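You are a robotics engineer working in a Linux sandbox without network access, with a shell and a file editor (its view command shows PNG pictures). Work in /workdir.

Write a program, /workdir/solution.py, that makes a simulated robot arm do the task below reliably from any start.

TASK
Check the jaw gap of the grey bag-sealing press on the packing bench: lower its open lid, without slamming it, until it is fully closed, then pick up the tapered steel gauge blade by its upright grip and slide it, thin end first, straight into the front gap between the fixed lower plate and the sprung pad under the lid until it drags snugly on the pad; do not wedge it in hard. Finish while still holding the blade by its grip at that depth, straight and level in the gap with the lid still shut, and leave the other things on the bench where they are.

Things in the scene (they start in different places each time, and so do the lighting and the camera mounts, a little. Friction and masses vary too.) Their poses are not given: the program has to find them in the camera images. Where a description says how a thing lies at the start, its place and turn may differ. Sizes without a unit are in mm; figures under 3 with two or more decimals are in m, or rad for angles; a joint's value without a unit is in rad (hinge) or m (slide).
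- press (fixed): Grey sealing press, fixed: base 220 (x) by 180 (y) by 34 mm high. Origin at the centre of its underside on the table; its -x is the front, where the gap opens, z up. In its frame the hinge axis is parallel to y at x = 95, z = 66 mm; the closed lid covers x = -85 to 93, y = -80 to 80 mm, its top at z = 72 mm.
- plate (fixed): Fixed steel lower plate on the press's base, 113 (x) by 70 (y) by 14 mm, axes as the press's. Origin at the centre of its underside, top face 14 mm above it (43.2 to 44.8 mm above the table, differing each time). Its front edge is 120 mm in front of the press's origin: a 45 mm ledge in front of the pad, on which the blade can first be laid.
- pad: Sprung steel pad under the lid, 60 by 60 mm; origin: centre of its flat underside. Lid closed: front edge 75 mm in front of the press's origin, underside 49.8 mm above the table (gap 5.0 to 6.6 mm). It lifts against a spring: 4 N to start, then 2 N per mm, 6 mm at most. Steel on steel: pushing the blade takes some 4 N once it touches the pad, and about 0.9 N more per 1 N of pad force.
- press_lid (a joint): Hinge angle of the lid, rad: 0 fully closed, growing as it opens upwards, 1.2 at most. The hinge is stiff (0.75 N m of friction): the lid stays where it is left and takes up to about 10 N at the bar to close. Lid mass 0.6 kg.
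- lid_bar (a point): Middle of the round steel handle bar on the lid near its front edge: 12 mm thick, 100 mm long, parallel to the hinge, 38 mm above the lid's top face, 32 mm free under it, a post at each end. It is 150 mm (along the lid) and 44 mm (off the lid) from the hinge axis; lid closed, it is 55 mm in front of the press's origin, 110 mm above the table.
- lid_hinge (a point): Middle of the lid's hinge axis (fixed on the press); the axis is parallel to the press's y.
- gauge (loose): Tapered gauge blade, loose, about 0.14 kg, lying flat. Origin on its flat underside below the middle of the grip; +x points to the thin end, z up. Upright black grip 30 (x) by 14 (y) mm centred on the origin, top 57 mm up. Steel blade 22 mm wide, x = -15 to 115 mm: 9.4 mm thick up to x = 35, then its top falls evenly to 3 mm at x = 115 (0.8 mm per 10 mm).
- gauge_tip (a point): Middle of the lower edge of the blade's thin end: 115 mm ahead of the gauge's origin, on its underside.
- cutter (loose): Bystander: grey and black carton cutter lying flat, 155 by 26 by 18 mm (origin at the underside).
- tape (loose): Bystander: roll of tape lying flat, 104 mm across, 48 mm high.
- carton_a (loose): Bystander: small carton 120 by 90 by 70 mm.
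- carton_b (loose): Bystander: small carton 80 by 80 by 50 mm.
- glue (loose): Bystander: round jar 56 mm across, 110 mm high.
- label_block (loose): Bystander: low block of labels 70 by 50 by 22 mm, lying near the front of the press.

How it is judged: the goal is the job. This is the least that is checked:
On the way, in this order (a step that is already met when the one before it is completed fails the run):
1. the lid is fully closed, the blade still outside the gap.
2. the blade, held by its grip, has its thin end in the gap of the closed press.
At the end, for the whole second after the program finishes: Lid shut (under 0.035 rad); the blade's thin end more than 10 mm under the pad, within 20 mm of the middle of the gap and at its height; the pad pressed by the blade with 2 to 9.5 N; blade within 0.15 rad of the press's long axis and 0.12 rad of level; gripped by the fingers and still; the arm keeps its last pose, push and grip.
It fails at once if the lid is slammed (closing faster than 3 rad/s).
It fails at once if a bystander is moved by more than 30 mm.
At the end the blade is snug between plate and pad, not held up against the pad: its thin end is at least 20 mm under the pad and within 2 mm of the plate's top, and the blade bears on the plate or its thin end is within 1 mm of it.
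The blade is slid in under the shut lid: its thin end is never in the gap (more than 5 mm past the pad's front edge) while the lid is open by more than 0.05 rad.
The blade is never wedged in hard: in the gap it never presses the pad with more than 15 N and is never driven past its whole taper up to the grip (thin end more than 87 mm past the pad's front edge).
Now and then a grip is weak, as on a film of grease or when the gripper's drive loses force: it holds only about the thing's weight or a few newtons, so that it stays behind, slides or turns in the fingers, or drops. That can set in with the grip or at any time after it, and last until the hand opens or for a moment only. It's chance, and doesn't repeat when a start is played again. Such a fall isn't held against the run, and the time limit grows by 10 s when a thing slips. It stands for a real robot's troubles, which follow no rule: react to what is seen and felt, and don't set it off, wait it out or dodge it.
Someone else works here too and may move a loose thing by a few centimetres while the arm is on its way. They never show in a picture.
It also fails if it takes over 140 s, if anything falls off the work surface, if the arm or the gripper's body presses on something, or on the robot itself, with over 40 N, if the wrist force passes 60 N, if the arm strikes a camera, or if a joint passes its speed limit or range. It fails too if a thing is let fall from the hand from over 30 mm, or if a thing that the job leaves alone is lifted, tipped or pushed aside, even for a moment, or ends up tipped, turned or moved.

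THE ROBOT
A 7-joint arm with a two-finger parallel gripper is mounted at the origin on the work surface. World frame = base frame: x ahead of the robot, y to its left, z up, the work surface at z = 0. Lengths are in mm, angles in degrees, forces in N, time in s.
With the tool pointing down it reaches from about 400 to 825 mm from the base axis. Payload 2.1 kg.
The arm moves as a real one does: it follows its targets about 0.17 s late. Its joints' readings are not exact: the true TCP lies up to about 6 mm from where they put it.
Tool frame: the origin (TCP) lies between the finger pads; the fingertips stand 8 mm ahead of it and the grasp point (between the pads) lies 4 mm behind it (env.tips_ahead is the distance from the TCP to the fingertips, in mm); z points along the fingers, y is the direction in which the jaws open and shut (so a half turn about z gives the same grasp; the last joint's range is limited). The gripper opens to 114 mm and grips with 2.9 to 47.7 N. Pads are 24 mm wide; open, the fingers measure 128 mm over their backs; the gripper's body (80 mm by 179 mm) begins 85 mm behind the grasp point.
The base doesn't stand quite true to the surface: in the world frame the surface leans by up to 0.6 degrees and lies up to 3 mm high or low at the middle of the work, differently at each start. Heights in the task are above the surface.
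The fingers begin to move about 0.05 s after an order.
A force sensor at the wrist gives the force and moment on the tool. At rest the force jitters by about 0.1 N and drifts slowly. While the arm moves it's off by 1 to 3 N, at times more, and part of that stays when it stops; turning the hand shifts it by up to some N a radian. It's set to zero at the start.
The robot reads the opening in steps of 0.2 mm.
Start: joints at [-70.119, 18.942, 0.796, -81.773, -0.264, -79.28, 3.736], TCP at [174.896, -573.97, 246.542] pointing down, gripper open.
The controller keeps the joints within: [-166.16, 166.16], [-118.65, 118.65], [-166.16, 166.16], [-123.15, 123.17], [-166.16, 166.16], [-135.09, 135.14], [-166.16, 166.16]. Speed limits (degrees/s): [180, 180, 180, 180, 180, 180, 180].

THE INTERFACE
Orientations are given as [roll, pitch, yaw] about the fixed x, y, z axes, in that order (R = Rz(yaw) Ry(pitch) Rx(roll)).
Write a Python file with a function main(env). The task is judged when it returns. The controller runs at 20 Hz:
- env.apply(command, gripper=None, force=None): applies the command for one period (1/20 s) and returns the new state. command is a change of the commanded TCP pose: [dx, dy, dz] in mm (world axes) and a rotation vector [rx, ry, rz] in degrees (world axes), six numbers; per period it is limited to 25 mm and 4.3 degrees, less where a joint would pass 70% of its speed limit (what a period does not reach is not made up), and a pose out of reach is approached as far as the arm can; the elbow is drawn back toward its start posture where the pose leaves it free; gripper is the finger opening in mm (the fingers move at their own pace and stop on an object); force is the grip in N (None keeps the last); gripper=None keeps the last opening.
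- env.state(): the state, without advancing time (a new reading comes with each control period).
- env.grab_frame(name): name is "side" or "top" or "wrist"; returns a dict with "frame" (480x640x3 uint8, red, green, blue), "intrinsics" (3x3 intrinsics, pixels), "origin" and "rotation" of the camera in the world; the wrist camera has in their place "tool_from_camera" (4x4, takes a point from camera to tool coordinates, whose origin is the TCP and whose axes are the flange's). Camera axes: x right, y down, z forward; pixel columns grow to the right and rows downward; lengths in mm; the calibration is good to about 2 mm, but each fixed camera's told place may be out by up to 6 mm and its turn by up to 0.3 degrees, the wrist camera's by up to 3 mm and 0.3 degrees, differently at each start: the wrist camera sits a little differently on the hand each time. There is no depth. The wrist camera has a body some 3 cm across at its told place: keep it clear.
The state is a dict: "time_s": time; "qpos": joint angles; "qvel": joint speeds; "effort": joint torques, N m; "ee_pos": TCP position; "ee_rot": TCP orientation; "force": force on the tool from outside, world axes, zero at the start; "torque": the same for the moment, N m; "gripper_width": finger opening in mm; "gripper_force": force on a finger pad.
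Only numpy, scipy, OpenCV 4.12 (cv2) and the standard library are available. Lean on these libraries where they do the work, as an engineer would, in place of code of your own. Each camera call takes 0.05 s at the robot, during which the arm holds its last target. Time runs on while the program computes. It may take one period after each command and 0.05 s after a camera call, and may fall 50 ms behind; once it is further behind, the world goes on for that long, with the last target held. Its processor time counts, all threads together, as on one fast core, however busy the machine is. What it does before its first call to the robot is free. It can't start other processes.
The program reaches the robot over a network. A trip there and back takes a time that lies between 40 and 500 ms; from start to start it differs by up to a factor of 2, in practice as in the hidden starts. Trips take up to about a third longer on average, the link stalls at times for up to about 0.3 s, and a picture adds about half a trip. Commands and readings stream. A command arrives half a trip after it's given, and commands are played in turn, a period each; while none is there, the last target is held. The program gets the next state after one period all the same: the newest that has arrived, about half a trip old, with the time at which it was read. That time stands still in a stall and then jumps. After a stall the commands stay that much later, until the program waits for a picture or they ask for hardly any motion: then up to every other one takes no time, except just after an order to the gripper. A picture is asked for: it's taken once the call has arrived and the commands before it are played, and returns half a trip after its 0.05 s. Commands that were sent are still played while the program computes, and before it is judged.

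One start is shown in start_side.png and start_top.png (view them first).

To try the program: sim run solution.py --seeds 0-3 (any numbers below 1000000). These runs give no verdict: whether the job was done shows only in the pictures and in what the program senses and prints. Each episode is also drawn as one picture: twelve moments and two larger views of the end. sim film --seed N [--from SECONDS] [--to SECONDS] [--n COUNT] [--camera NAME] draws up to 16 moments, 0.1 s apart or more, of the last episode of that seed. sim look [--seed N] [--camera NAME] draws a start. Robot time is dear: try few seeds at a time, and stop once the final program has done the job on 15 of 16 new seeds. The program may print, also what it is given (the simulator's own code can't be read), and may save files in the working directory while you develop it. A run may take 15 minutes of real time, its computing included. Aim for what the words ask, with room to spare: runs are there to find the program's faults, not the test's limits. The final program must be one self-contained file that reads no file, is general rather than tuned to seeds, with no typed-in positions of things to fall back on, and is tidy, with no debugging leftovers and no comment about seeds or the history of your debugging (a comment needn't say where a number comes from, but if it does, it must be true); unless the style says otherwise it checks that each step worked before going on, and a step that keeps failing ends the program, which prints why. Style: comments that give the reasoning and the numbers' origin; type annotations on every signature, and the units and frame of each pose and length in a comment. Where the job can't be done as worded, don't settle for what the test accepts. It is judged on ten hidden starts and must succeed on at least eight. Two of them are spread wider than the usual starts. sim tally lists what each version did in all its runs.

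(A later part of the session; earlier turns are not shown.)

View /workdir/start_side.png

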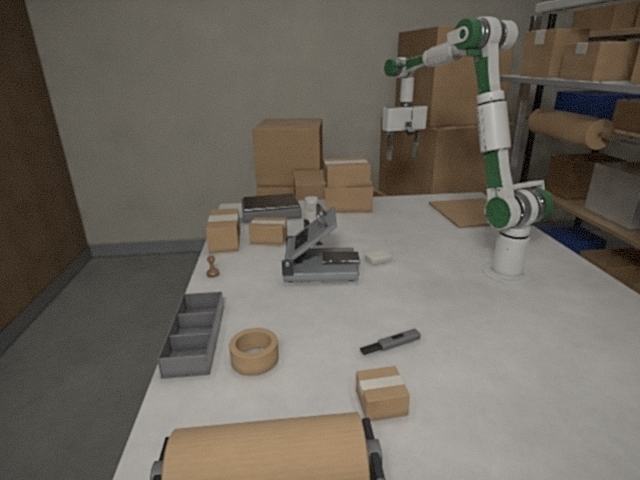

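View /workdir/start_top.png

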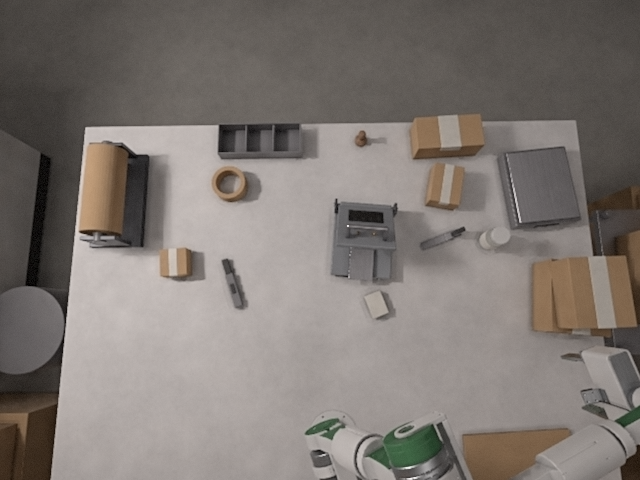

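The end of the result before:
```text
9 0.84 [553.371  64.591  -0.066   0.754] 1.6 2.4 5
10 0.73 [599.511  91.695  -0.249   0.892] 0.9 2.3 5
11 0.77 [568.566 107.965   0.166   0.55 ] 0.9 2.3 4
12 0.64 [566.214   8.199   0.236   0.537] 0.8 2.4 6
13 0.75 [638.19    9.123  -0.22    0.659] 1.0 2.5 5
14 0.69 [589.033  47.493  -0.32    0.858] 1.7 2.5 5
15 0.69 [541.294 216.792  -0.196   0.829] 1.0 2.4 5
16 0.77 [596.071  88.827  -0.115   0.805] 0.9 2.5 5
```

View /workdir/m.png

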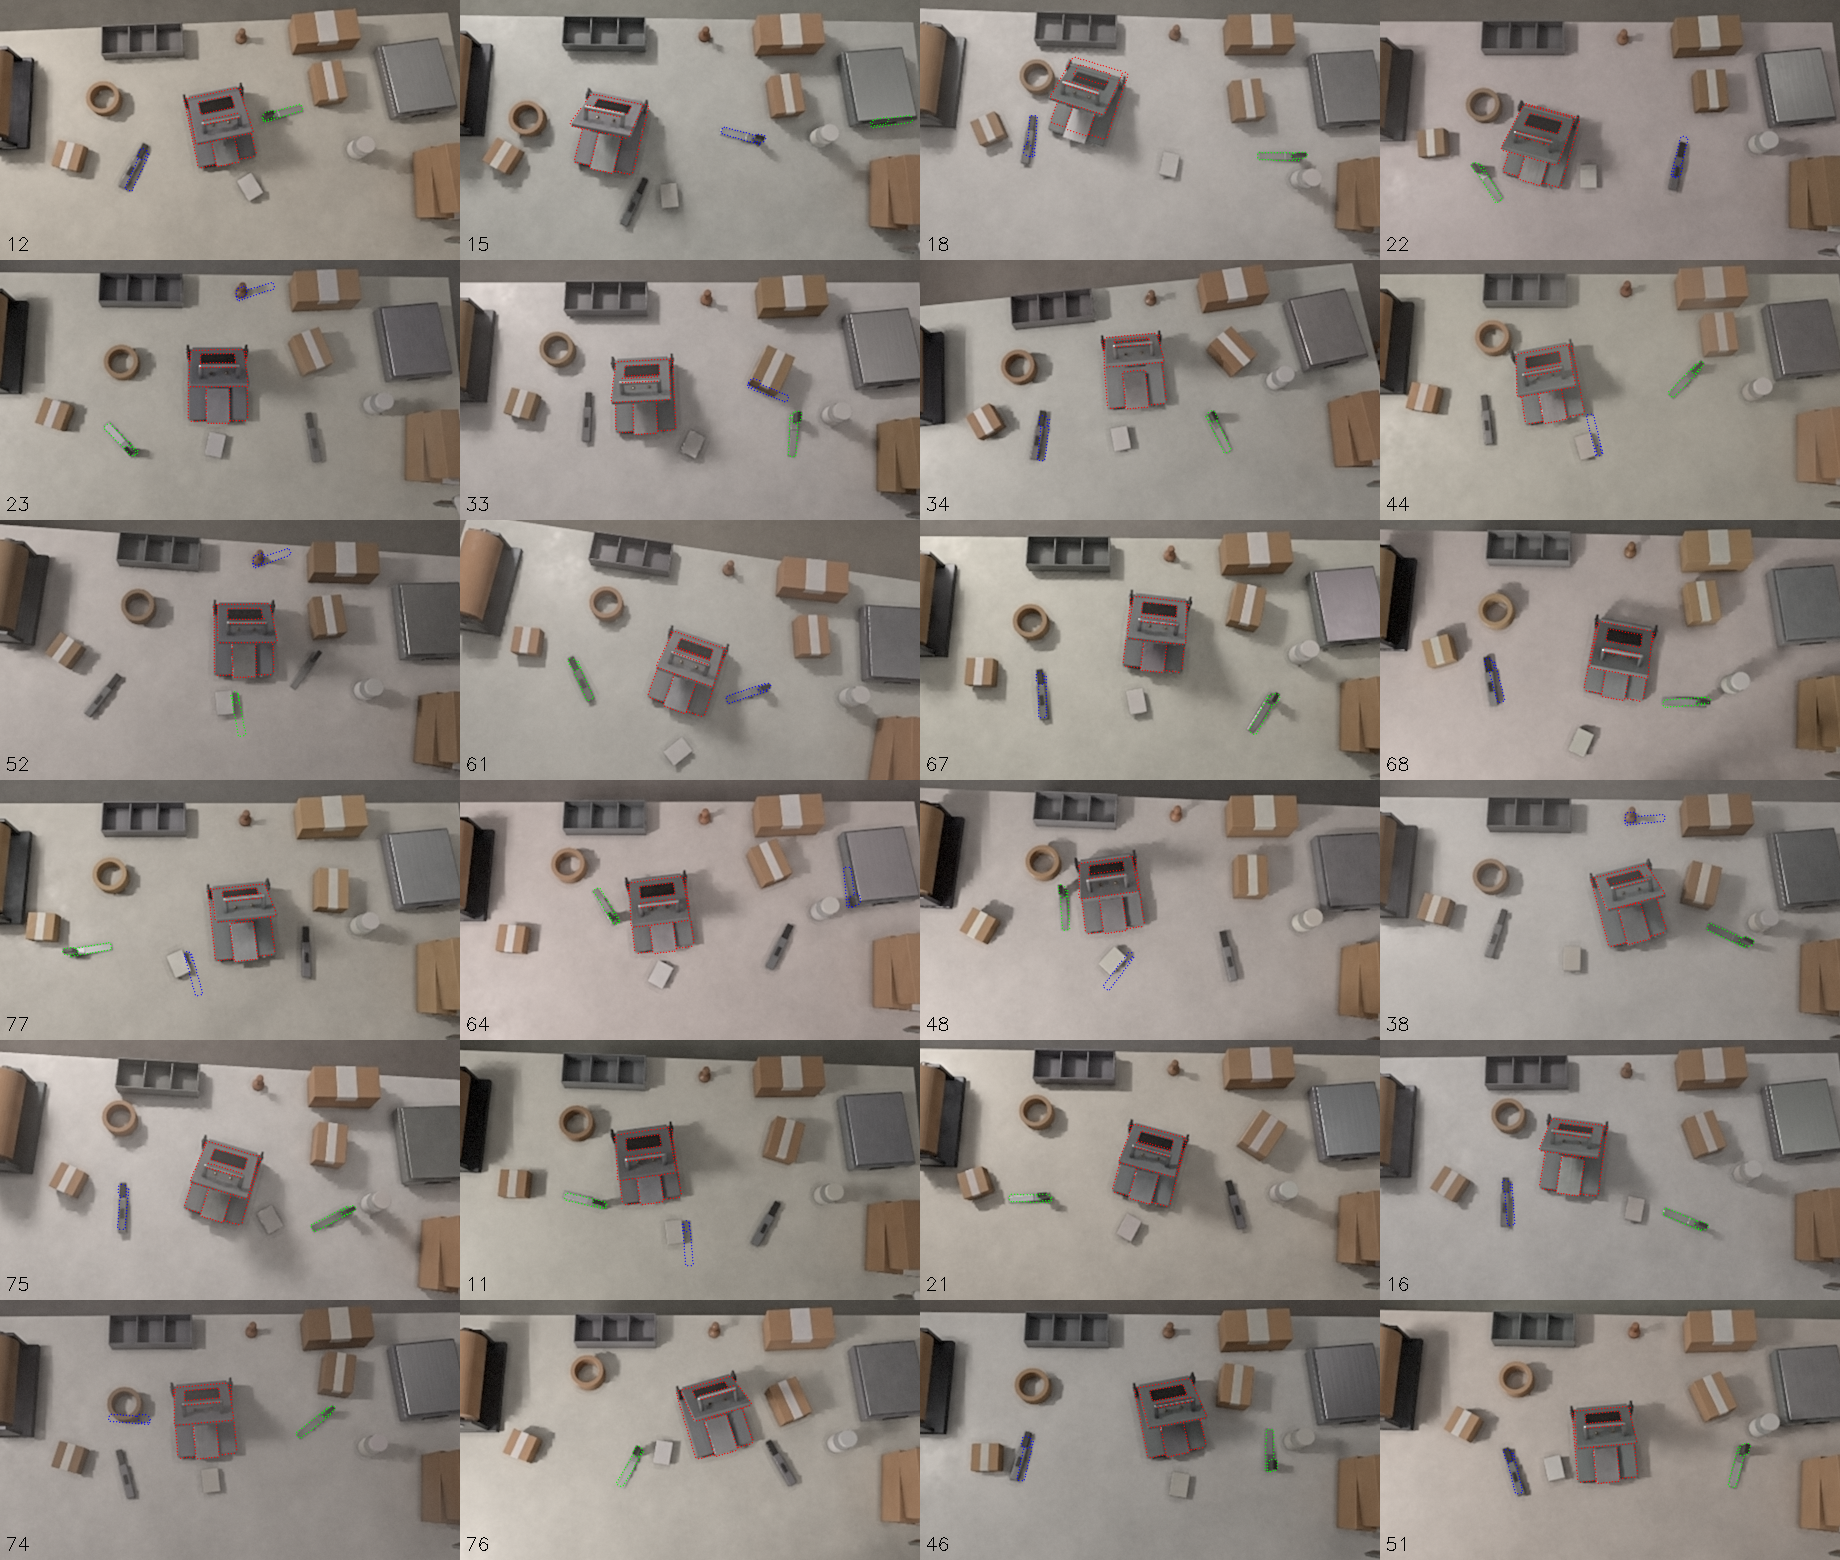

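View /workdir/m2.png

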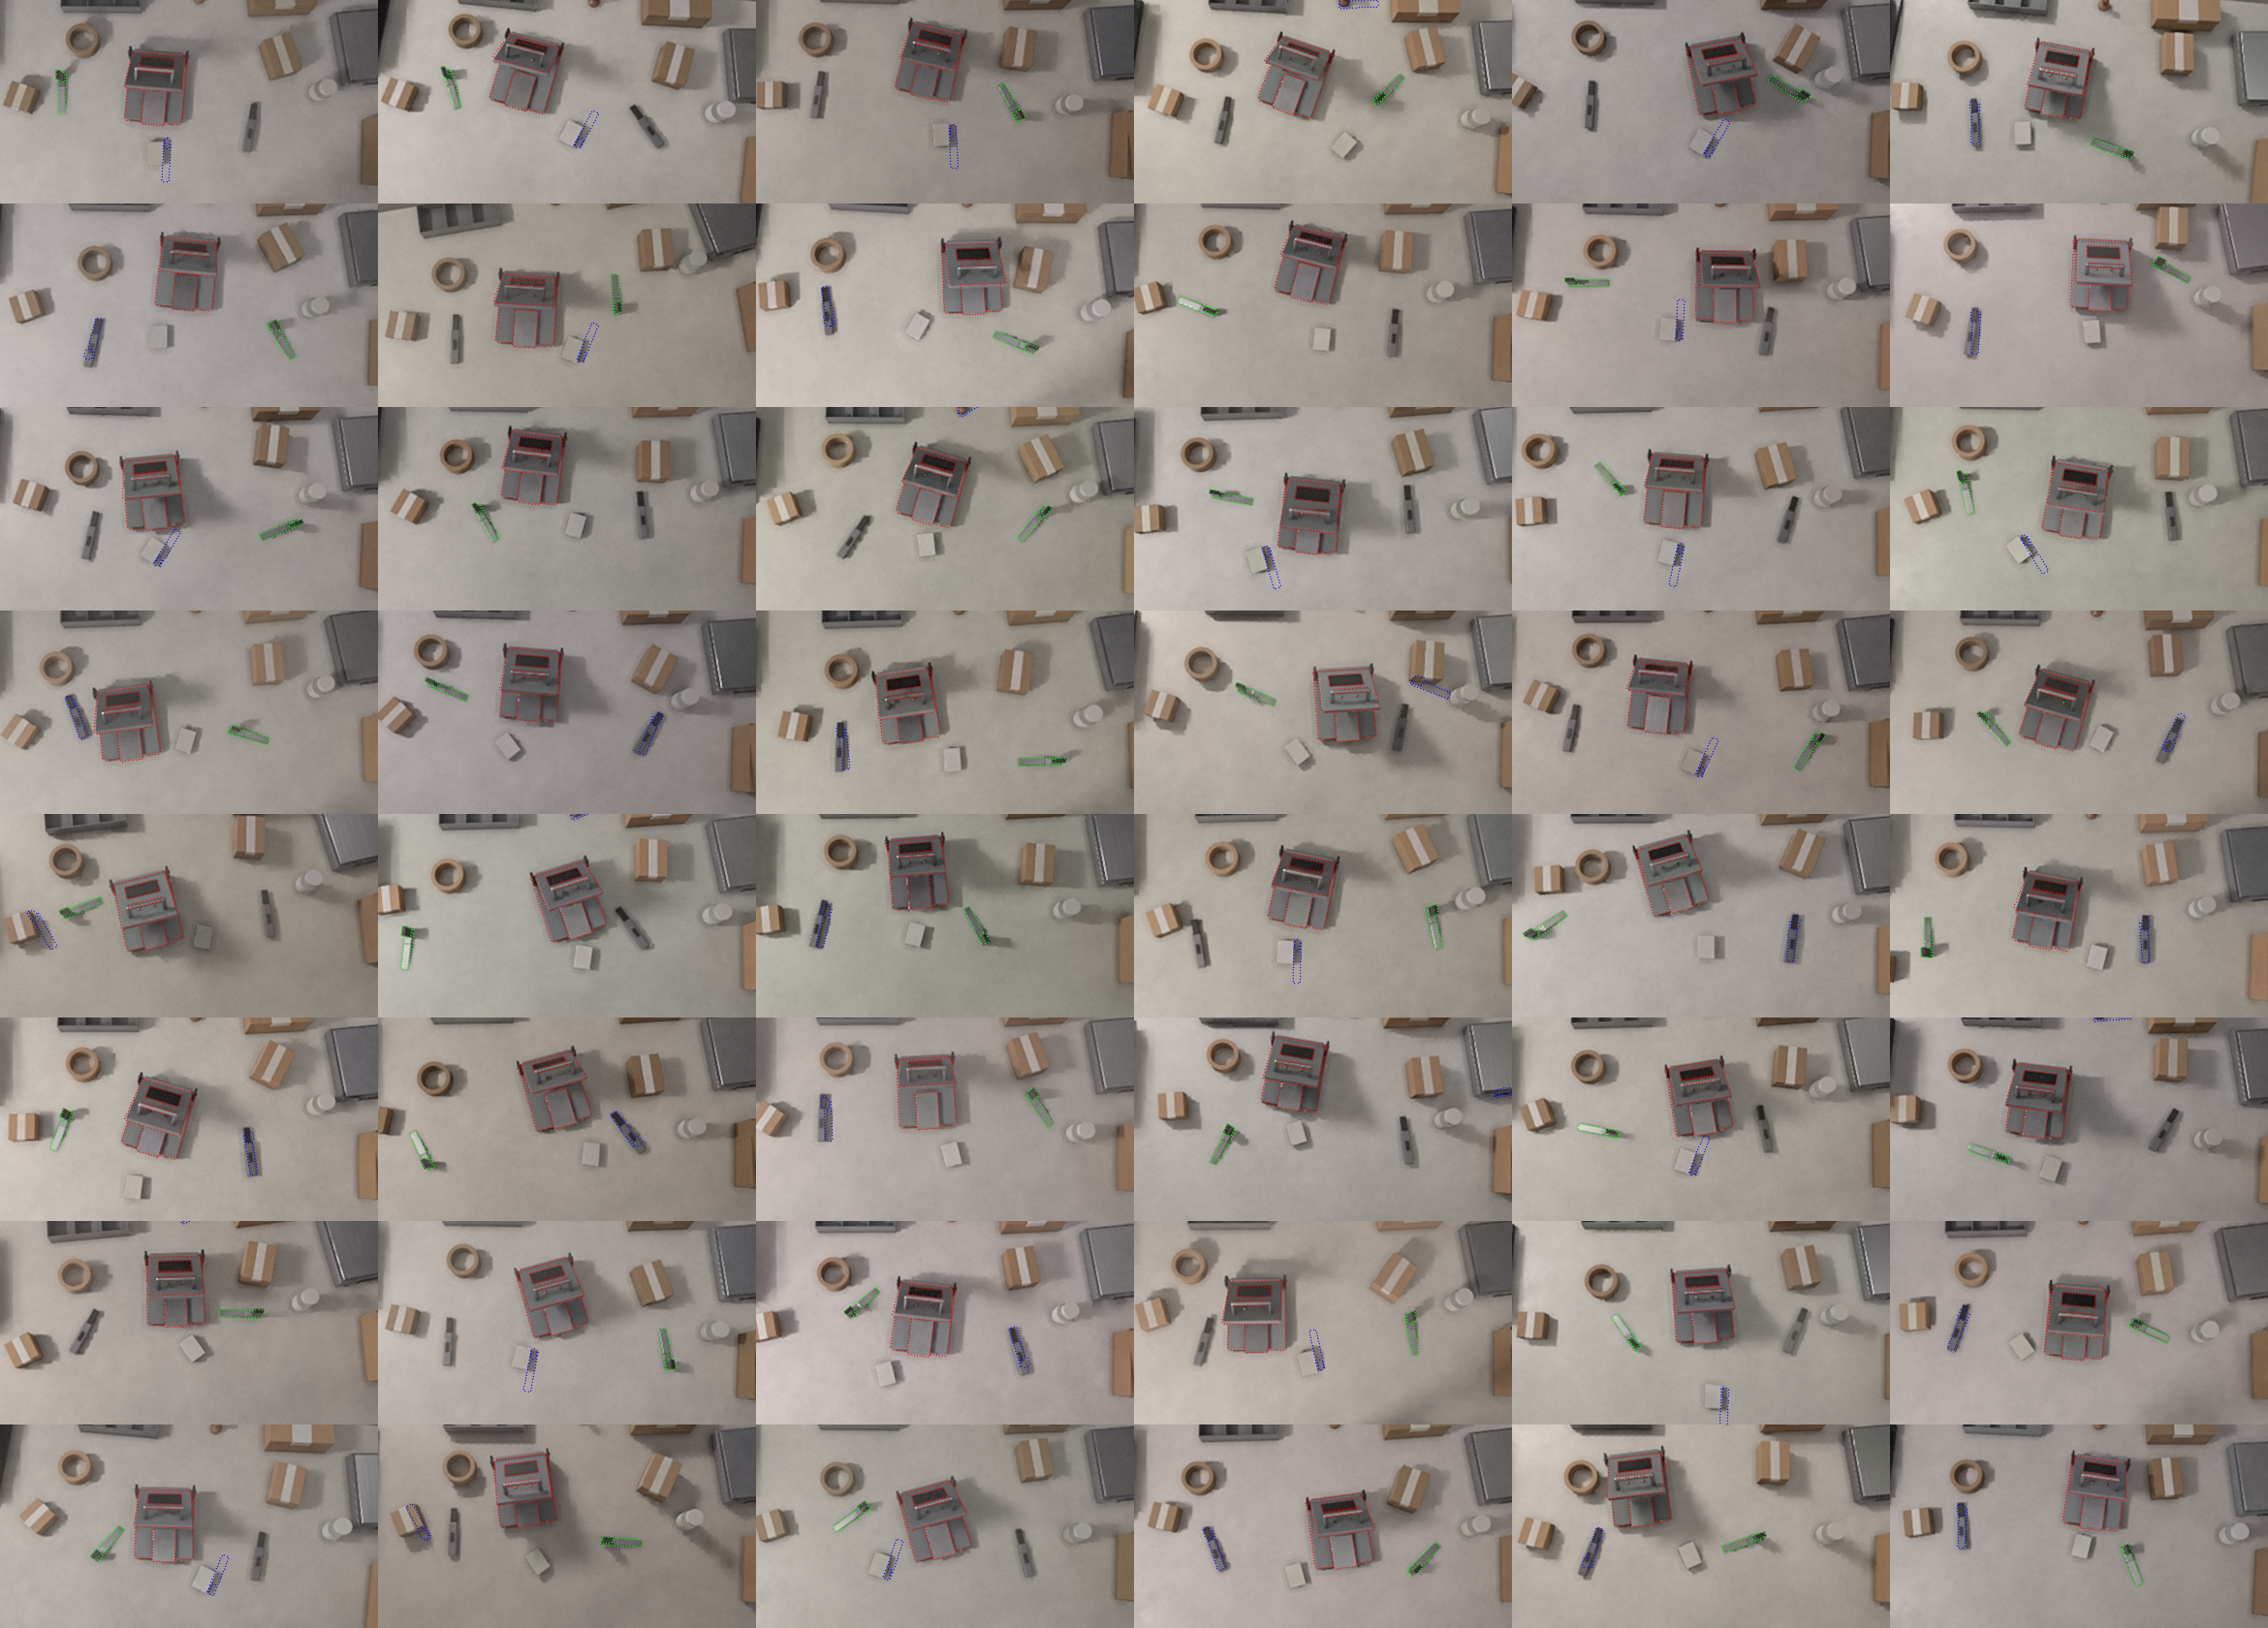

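```bash
cd /workdir; cat > arm.py <<'E'


# ---------------------------------------------------------------------------------------------
# Moving. A hand pose is [x, y, z (mm), yaw, dip (rad)] of the TCP in the world, as the joints read
# it. The tool points down, its x axis along yaw; dip lowers the end of that axis. Yaw is kept
# unwrapped, so that it also says which way the last joint is wound.
# ---------------------------------------------------------------------------------------------

PERIOD = 0.05  # s
TURN_RATE = 1.3  # rad/s; the controller passes 4.3 degrees a period, 1.5 rad/s


class Failure(Exception):
    """A step did not work."""


def tool_frame(hand: Array) -> Array:
    """Pose of the tool for a hand pose."""
    return pose(hand[:3], hand[3], hand[4], np.pi)


def frame_of(position: Sequence[float], degrees: Sequence[float]) -> Array:
    """Pose from a position (mm) and [roll, pitch, yaw] (degrees) as the robot reports them."""
    return pose(position, *np.radians(degrees)[::-1])


class Arm:
    """The robot, with the pose that was last commanded: the interface only takes changes of it."""

    def __init__(self, env: Any) -> None:
        self.env = env
        self.state = env.state()
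        self.commanded = self.tool
        self.hand = np.array([*self.commanded[:3, 3], heading(self.commanded), 0.0])

    @property
    def tool(self) -> Array:
        """Newest reading of the tool's pose, world."""
        return frame_of(self.state["ee_pos"], self.state["ee_rot"])

    @property
    def force(self) -> Array:
        """Newest reading of the force on the tool (N), world axes."""
        return np.asarray(self.state["force"], float)

    @property
    def time(self) -> float:
        """Time (s) of the newest reading."""
        return self.state["time_s"]

    def step(self, hand: Array, opening: float | None = None, grip: float | None = None) -> None:
        """Command a hand pose near the last one for a period, and perhaps an opening (mm) and grip (N)."""
        frame = tool_frame(hand)
        turn = Rotation.from_matrix(frame[:3, :3] @ self.commanded[:3, :3].T).as_rotvec(degrees=True)
        self.state = self.env.apply(np.r_[frame[:3, 3] - self.commanded[:3, 3], turn], gripper=opening, force=grip)
        self.commanded, self.hand = frame, hand.copy()

    def rest_force(self, periods: int = 6) -> Array:
        """Hold still and return the mean force (N), world axes."""
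        forces = []
        for _ in range(periods):
            self.step(self.hand)
            forces.append(self.force)
        return np.mean(forces, axis=0)

    def facing(self, position: Sequence[float], yaw: float, dip: float = 0.0) -> Array:
        """Hand pose at a world position (mm), with the yaw (rad) that winds the last joint least."""
        azimuth = np.arctan2(position[1], position[0])
        near = self.hand[3] + wrap(yaw - self.hand[3])
        # Just past half a turn it stays on its side, so that a small correction is not a whole turn.
        return np.array([*position, near if abs(near - azimuth) < np.pi + 0.12 else azimuth + wrap(yaw - azimuth), dip])

    def follow(self, path: Callable[[float], Array], duration: float, limit: float = 25.0) -> None:
        """Run along hand poses path(0) to path(1), taking `duration` (s) at full speed plus gentle ramps.

        It backs off and fails if the force changes by more than `limit` (N).
        """
        ramp = min(0.4, max(duration, 0.15))
        count = int(np.ceil((duration + ramp) / PERIOD))
        times = (np.arange(count) + 0.5) / count * (duration + ramp)
        speeds = np.sin(np.pi / 2 * np.clip(np.minimum(times, duration + ramp - times) / ramp, 0, 1)) ** 2
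        free, trail = self.force, [self.hand]
        for share in np.cumsum(speeds) / speeds.sum():
            self.step(path(share))
            trail.append(self.hand)
            if np.linalg.norm(self.force - free) > limit:
                for hand in trail[:-25:-1]:  # the reading is up to a second older than the command
                    self.step(hand)
                raise Failure("the hand ran into something")

    def move(self, goal: Array, speed: float = 330.0, limit: float = 25.0) -> None:
        """Go to a hand pose at up to `speed` (mm/s), round the base so as never to cut inside the reach."""
        start, end = (np.r_[np.hypot(hand[0], hand[1]), np.arctan2(hand[1], hand[0]), hand[2:]]
                      for hand in (self.hand, goal))

        def path(share: float) -> Array:
            radius, azimuth, *rest = start + share * (end - start)
            return np.array([radius * np.cos(azimuth), radius * np.sin(azimuth), *rest])

        change = end - start
        length = np.linalg.norm([change[0], change[1] * max(start[0], end[0]), change[2]])
        self.follow(path, max(length / speed, np.abs(change[3:]).max() / TURN_RATE), limit)

    def rise_to(self, height: float, speed: float = 330.0) -> None:
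        """Go straight up or down until the TCP is at `height` (mm, world)."""
        self.move(np.r_[self.hand[:2], height, self.hand[3:]], speed)

    def settle(self) -> None:
        """Wait in free space until the readings show the commanded pose.

        The controller drops motion that it can't make in time. If the arm comes to rest elsewhere,
        that is taken for its real target, and the difference is commanded again.
        """
        for _ in range(4):
            began = since = self.time
            anchor = self.tool
            while self.time - since < 0.3 or self.time - began < 1.3:  # trip, stall and lag
                self.step(self.hand)
                if apart(self.tool, self.commanded) < 0.7:
                    return
                if apart(self.tool, anchor) > 0.2 and self.time - began < 4.0:
                    anchor, since = self.tool, self.time
            goal, self.commanded = self.hand, self.tool
            self.hand = np.r_[self.commanded[:3, 3], goal[3] + wrap(heading(self.commanded) - goal[3]), goal[4]]
            self.move(goal, 100.0)
        raise Failure("the arm does not reach the pose it needs")

    def set_fingers(self, opening: float, grip: float) -> float:
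        """Order an opening (mm) and grip (N), wait for the fingers to stop, and return their opening."""
        self.step(self.hand, opening, grip)
        began = since = self.time
        width = first = self.state["gripper_width"]
        while self.time - since < 0.25 or (abs(width - first) < 1.0 and self.time - began < 1.3):
            self.step(self.hand)
            if abs(self.state["gripper_width"] - width) > 0.3:
                width, since = self.state["gripper_width"], self.time
        return width

    def look(self, name: str = "wrist") -> View:
        """A picture from a camera. For the wrist camera the arm must be at rest."""
        shot = self.env.grab_frame(name)
        self.step(self.hand)
        intrinsics = np.asarray(shot["intrinsics"], float)
        if name != "wrist":
            hand = carry(self.tool, [block((-45, 85), (-95, 95), (-250, 12))])
            return View(*layers(shot["frame"]), intrinsics, frame_of(shot["origin"], shot["rotation"]), hand)
        half = self.state["gripper_width"] / 2
        fingers = [block((-15, 15), span, (-95, 11)) for span in ((half - 1, half + 11), (-half - 11, 1 - half))]
        # The lowest rows show the gripper's body.
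        return View(*layers(shot["frame"][:425]), intrinsics, self.tool @ np.asarray(shot["tool_from_camera"]),
                    carry(self.tool, fingers))


def apart(one: Array, other: Array) -> float:
    """How far (mm) two poses differ, at their origins or a blade's length from them."""
    points = np.vstack([np.zeros(3), TIP * np.eye(3)])
    return float(np.linalg.norm(carry(one, points) - carry(other, points), axis=1).max())
E
cat > job0.py <<'E'


def note(arm, text):
    print(f"{arm.time:5.1f} {text}")

def frame_at(state): return pose(state[:3], *state[3:6])

def refit_press(view, press, wide):
    if wide:
        small = view.shrunk(0.35); maps = edge_maps(small)
        _, press = search(small, maps, PRESS, nearby(press, (-0.1,-0.05,0,0.05,0.1), np.arange(-press[6], 1.25-press[6], .06)), 14)
        _, press = search(small, maps, PRESS, nearby(press, (-0.02,0,0.02), np.arange(-.06,.061,.02)), 3)
    return fit([view], PRESS, press, np.array([10,10,5,.1,.008,.008,.2]), (8,6,4,3,2,2))

def bar_at(lid): return carry(pose(HINGE, pitch=lid), BAR)

def main(env):
    arm = Arm(env)
    top = arm.look("top")
    press = find_press(top); note(arm, press)
    def at(p, dip=0.): return arm.facing(carry(pose(press[:3], press[3]), p), press[3], dip)
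    arm.step(arm.hand, 114, 40)
    arm.move(at((-30, 20, 330))); 
    cands = find_gauges(top, press); arm.settle(); note(arm, cands[0])
    sc, press = refit_press(arm.look(), press, True); note(arm, (sc, press))
    arm.step(arm.hand, 0, 40)
    lid = press[6]
    if lid > .5:
        arm.move(at(bar_at(lid) + [32, 0, 35])); arm.move(at(bar_at(lid) + [30, 0, 2]), 100); arm.move(at(bar_at(lid) + [20, 0, 2]), 40)
        arm.follow(lambda u: at(bar_at(lid + (.45 - lid) * u) + [20 - 2 * u, 0, 2 - 6 * u]), (lid - .45) / .35)
        lid = .45
        arm.move(at(bar_at(lid) + [26, 0, 0]), 60); arm.move(at(bar_at(lid) + [26, 0, 26]), 100)
    arm.move(at(bar_at(lid + .09) + [3, 0, 14]), 100); note(arm, 'B')
    arm.follow(lambda u: at(bar_at(lid + .09 + (.05 - lid - .09) * u) + [3 - 5 * u, 0, 14]), (lid + .04) / .35)
    f0 = arm.force
    note(arm, 'creep')
    for i in range(140):
        arm.step(arm.hand - [0, 0, .125, 0, 0])
        if arm.force[2] > 11: break
    note(arm, ('shut', arm.tool[2, 3] - at(bar_at(0) + [0, 0, 14])[2], arm.force))
    arm.step(arm.hand, 114, 40) if False else None
    arm.move(arm.hand + [0, 0, 25, 0, 0], 150, 40); arm.step(arm.hand, 70, 40)
    arm.move(at((-40, 20, 240))); arm.settle()
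    press[6] = 0
    sc, press = refit_press(arm.look(), press, False); note(arm, (sc, press))
    g = cands[0]
    def over(h, x=0.): return arm.facing(carry(pose(g[:3], g[3]), (x, 0, h)), g[3])
    arm.move(over(200, 10)); arm.settle(); v = arm.look()
    small = v.shrunk(.5); maps = edge_maps(small)
    sc, g = search(small, maps, GAUGE, nearby(g, np.arange(-.5, .51, .05)), 45)
    sc, g = fit([v], GAUGE, g, np.array([10, 10, 4, .1, 0, 0, 0]), (5, 4, 3, 2, 2)); note(arm, (sc, g, arm.state['qpos'].round()))
    arm.step(arm.hand, 40, 40)
    arm.move(over(85, 15)); arm.settle(); v2 = arm.look()
    sc, g = fit([v2], GAUGE, g, np.array([10, 10, 4, .1, 0, 0, 0]), (8, 5, 4, 3, 2, 2)); note(arm, (sc, g))
    arm.move(over(85, 2)); arm.move(over(38, 2), 100); arm.settle(); v3 = arm.look()
    sc, g2 = fit([v3], GAUGE, g, np.array([10, 10, 4, .1, 0, 0, 0]), (8, 5, 4, 3, 2, 2)); note(arm, (sc, g2, arm.state['qpos'].round()))
    note(arm, (arm.set_fingers(0, 45), arm.state['gripper_force']))
    S = np.array([3, 3, 2, .05, .05, 0, 0])
    def inhand(held):
        fr = arm.tool @ held
        v = arm.look(); fr = arm.tool @ held
        sc, s = fit([v], GAUGE, np.r_[fr[:3, 3], Rotation.from_matrix(fr[:3, :3]).as_euler('xyz')[::-1], 0], S, (8, 5, 3, 2, 2))
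        h = np.linalg.inv(arm.tool) @ frame_at(s)
        note(arm, ('inhand', round(sc, 2), carry(h, [(0, 0, 0), (115, 0, 0)]).round(2).tolist()))
        return h
    held = np.linalg.inv(arm.tool) @ frame_at(g); inhand(held)
    arm.rise_to(arm.hand[2] + 20, 80); arm.settle(); inhand(held)
    arm.rise_to(170); 
    arm.move(at((PAD_FRONT - 15 - TIP + 2, 0, 170)), 250); arm.settle(); inhand(held)
    sc, p2 = refit_press(arm.look(), press, False); note(arm, (sc, p2))
    for dip in (.035, -.035, 0.01):
        def tip_at(x, z):
            hand = at((0, 0, 0), dip)
            x0 = 115 if dip > 0 else 85
            low = carry(tool_frame(hand) @ held, (x0, 0, 0))
            hand[:3] += carry(pose(press[:3], press[3]), (x - 115 + x0, 0, z)) - low
            return hand
        arm.move(tip_at(PAD_FRONT - 15, PLATE_TOP + 4), 120); arm.settle(); inhand(held)
        f0 = arm.rest_force(); z0 = arm.tool[2, 3]
        for i in range(150):
            arm.step(arm.hand - [0, 0, .075, 0, 0])
            if arm.force[2] - f0[2] > 1: break
        zt = arm.tool[2, 3]
        note(arm, ('touch', dip, z0 - 4 - zt, arm.force - f0))
        if dip != .01: arm.move(arm.hand + [0, 0, 5, 0, 0], 30)
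    arm.move(np.r_[arm.hand[:2], zt, arm.hand[3:]], 20); arm.rest_force(20); inhand(held)
    u = np.array([np.cos(press[3]), np.sin(press[3]), 0, 0, 0])
    note(arm, 'slide')
    for i in range(65 * 4):
        arm.step(arm.hand + u * .25)
        if (arm.force - f0) @ u[:3] < -9: break
    note(arm, ('end', i / 4 - 15, arm.rest_force(30) - f0)); inhand(held)
E
cat > wrap.py <<'E'


import pickle as _pk, os as _os, builtins as _b
np.set_printoptions(precision=3, suppress=True, linewidth=200)
_main = main
class _Env:
    def __init__(s, env): s.env=env; s.log=[]; s.pics=[]; s.tips_ahead=env.tips_ahead; s.pend=None; s.cum=np.zeros(6); s.notes=[]
    def state(s): return s.env.state()
    def apply(s, c, gripper=None, force=None):
        if 'HOOK' in globals(): gripper,force=HOOK(s,gripper,force)
        st=s.env.apply(c, gripper=gripper, force=force); s.cum=s.cum+c; s.log.append(dict(st,cum=s.cum))
        if s.pend is not None: s.pics.append(dict(s.pend, st=st)); s.pend=None
        return st
    def grab_frame(s,n): s.pend=s.env.grab_frame(n); return s.pend
def main(env):
    e=_Env(env)
    def pr(*a): e.notes.append((len(e.log),' '.join(map(str,a)))); _b.print(*a)
    globals()['print']=pr
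    try: _main(e)
    finally:
        k=len([f for f in _os.listdir('d') if f.startswith('r')]); _b.print('log',k)
        _pk.dump((e.log,e.pics,e.notes),open(f'd/r{k}.pkl','wb'))
E
cat vis.py arm.py job0.py wrap.py > dev.py; sim run dev.py --seeds 0
```

```text
seed 0: ran (77.09 s, 1.42 s of it while the program computed)
  peaks (forces smoothed over 0.04 s; joint_speed as a share of its limit): {'wrist_N': 14.94, 'joint_speed': 0.23}
  printed:
      0.4 [642.443  31.246   0.     -0.292   0.      0.      0.714]
      7.2 [ 445.552 -124.097    0.       5.004    0.       0.       0.   ]
      7.8 (0.6513512134552002, array([633.08 ,  26.151,   1.331,  -0.303,   0.01 ,   0.005,   0.688]))
     12.2 B
     14.0 creep
     17.8 ('shut', np.float64(1.7948815643029263), array([-12.092,  -1.929,  11.13 ]))
     20.2 (0.738076388835907, array([634.09 ,  26.126,   2.977,  -0.303,   0.01 ,   0.005,   0.003]))
     23.2 (0.6527839303016663, array([ 437.353, -120.851,   -0.879,    4.976,    0.   ,    0.   ,    0.   ]), array([  -2.,    7.,  -11., -103.,    1.,  -70.,   60.]))
     25.3 (0.6792501211166382, array([ 437.379, -121.415,   -0.751,    4.978,    0.   ,    0.   ,    0.   ]))
     27.7 (0.7110817432403564, array([ 436.408, -119.728,   -3.609,    4.984,    0.   ,    0.   ,    0.   ]), array([  -3.,   16.,   -9., -116.,    3.,  -48.,   61.]))
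     28.7 (13.872, 44.97287034988403)
     29.3 ('inhand', 0.79, [[-3.66, 0.61, 39.15], [111.14, 0.61, 46.06]])
     31.4 ('inhand', 0.83, [[-3.44, 0.54, 38.97], [111.41, 0.54, 44.86]])
     35.7 ('inhand', 0.7, [[-2.27, 0.51, 37.98], [112.72, -0.71, 36.85]])
     36.3 (0.6841903924942017, array([635.472,  24.626,   0.95 ,  -0.304,   0.007,   0.009,  -0.033]))
     38.8 ('inhand', 0.81, [[-2.16, 0.47, 37.95], [112.82, -0.67, 36.53]])
     44.0 ('touch', 0.035, np.float64(1.8122086318139594), array([-0.363, -0.092,  1.524]))
     46.1 ('inhand', 0.85, [[-2.06, 0.53, 37.95], [112.91, -0.76, 36.16]])
     51.3 ('touch', -0.035, np.float64(2.4586603974955494), array([0.179, 0.087, 1.008]))
     53.6 ('inhand', 0.82, [[-2.04, 0.5, 37.93], [112.94, -0.77, 36.06]])
     58.6 ('touch', 0.01, np.float64(2.2351956803556448), array([-0.301,  0.209,  1.021]))
     60.4 ('inhand', 0.76, [[-2.14, 0.48, 37.77], [112.84, -0.75, 36.37]])
     60.4 slide
     74.9 ('end', 49.75, array([-3.041,  0.87 , -0.299]))
     75.4 ('inhand', 0.45, [[-2.28, 0.2, 38.21], [112.71, -0.36, 36.83]])
    log 0
seed 0 drawn, picture: /workdir/pics/film_9_0.png
1 run
```

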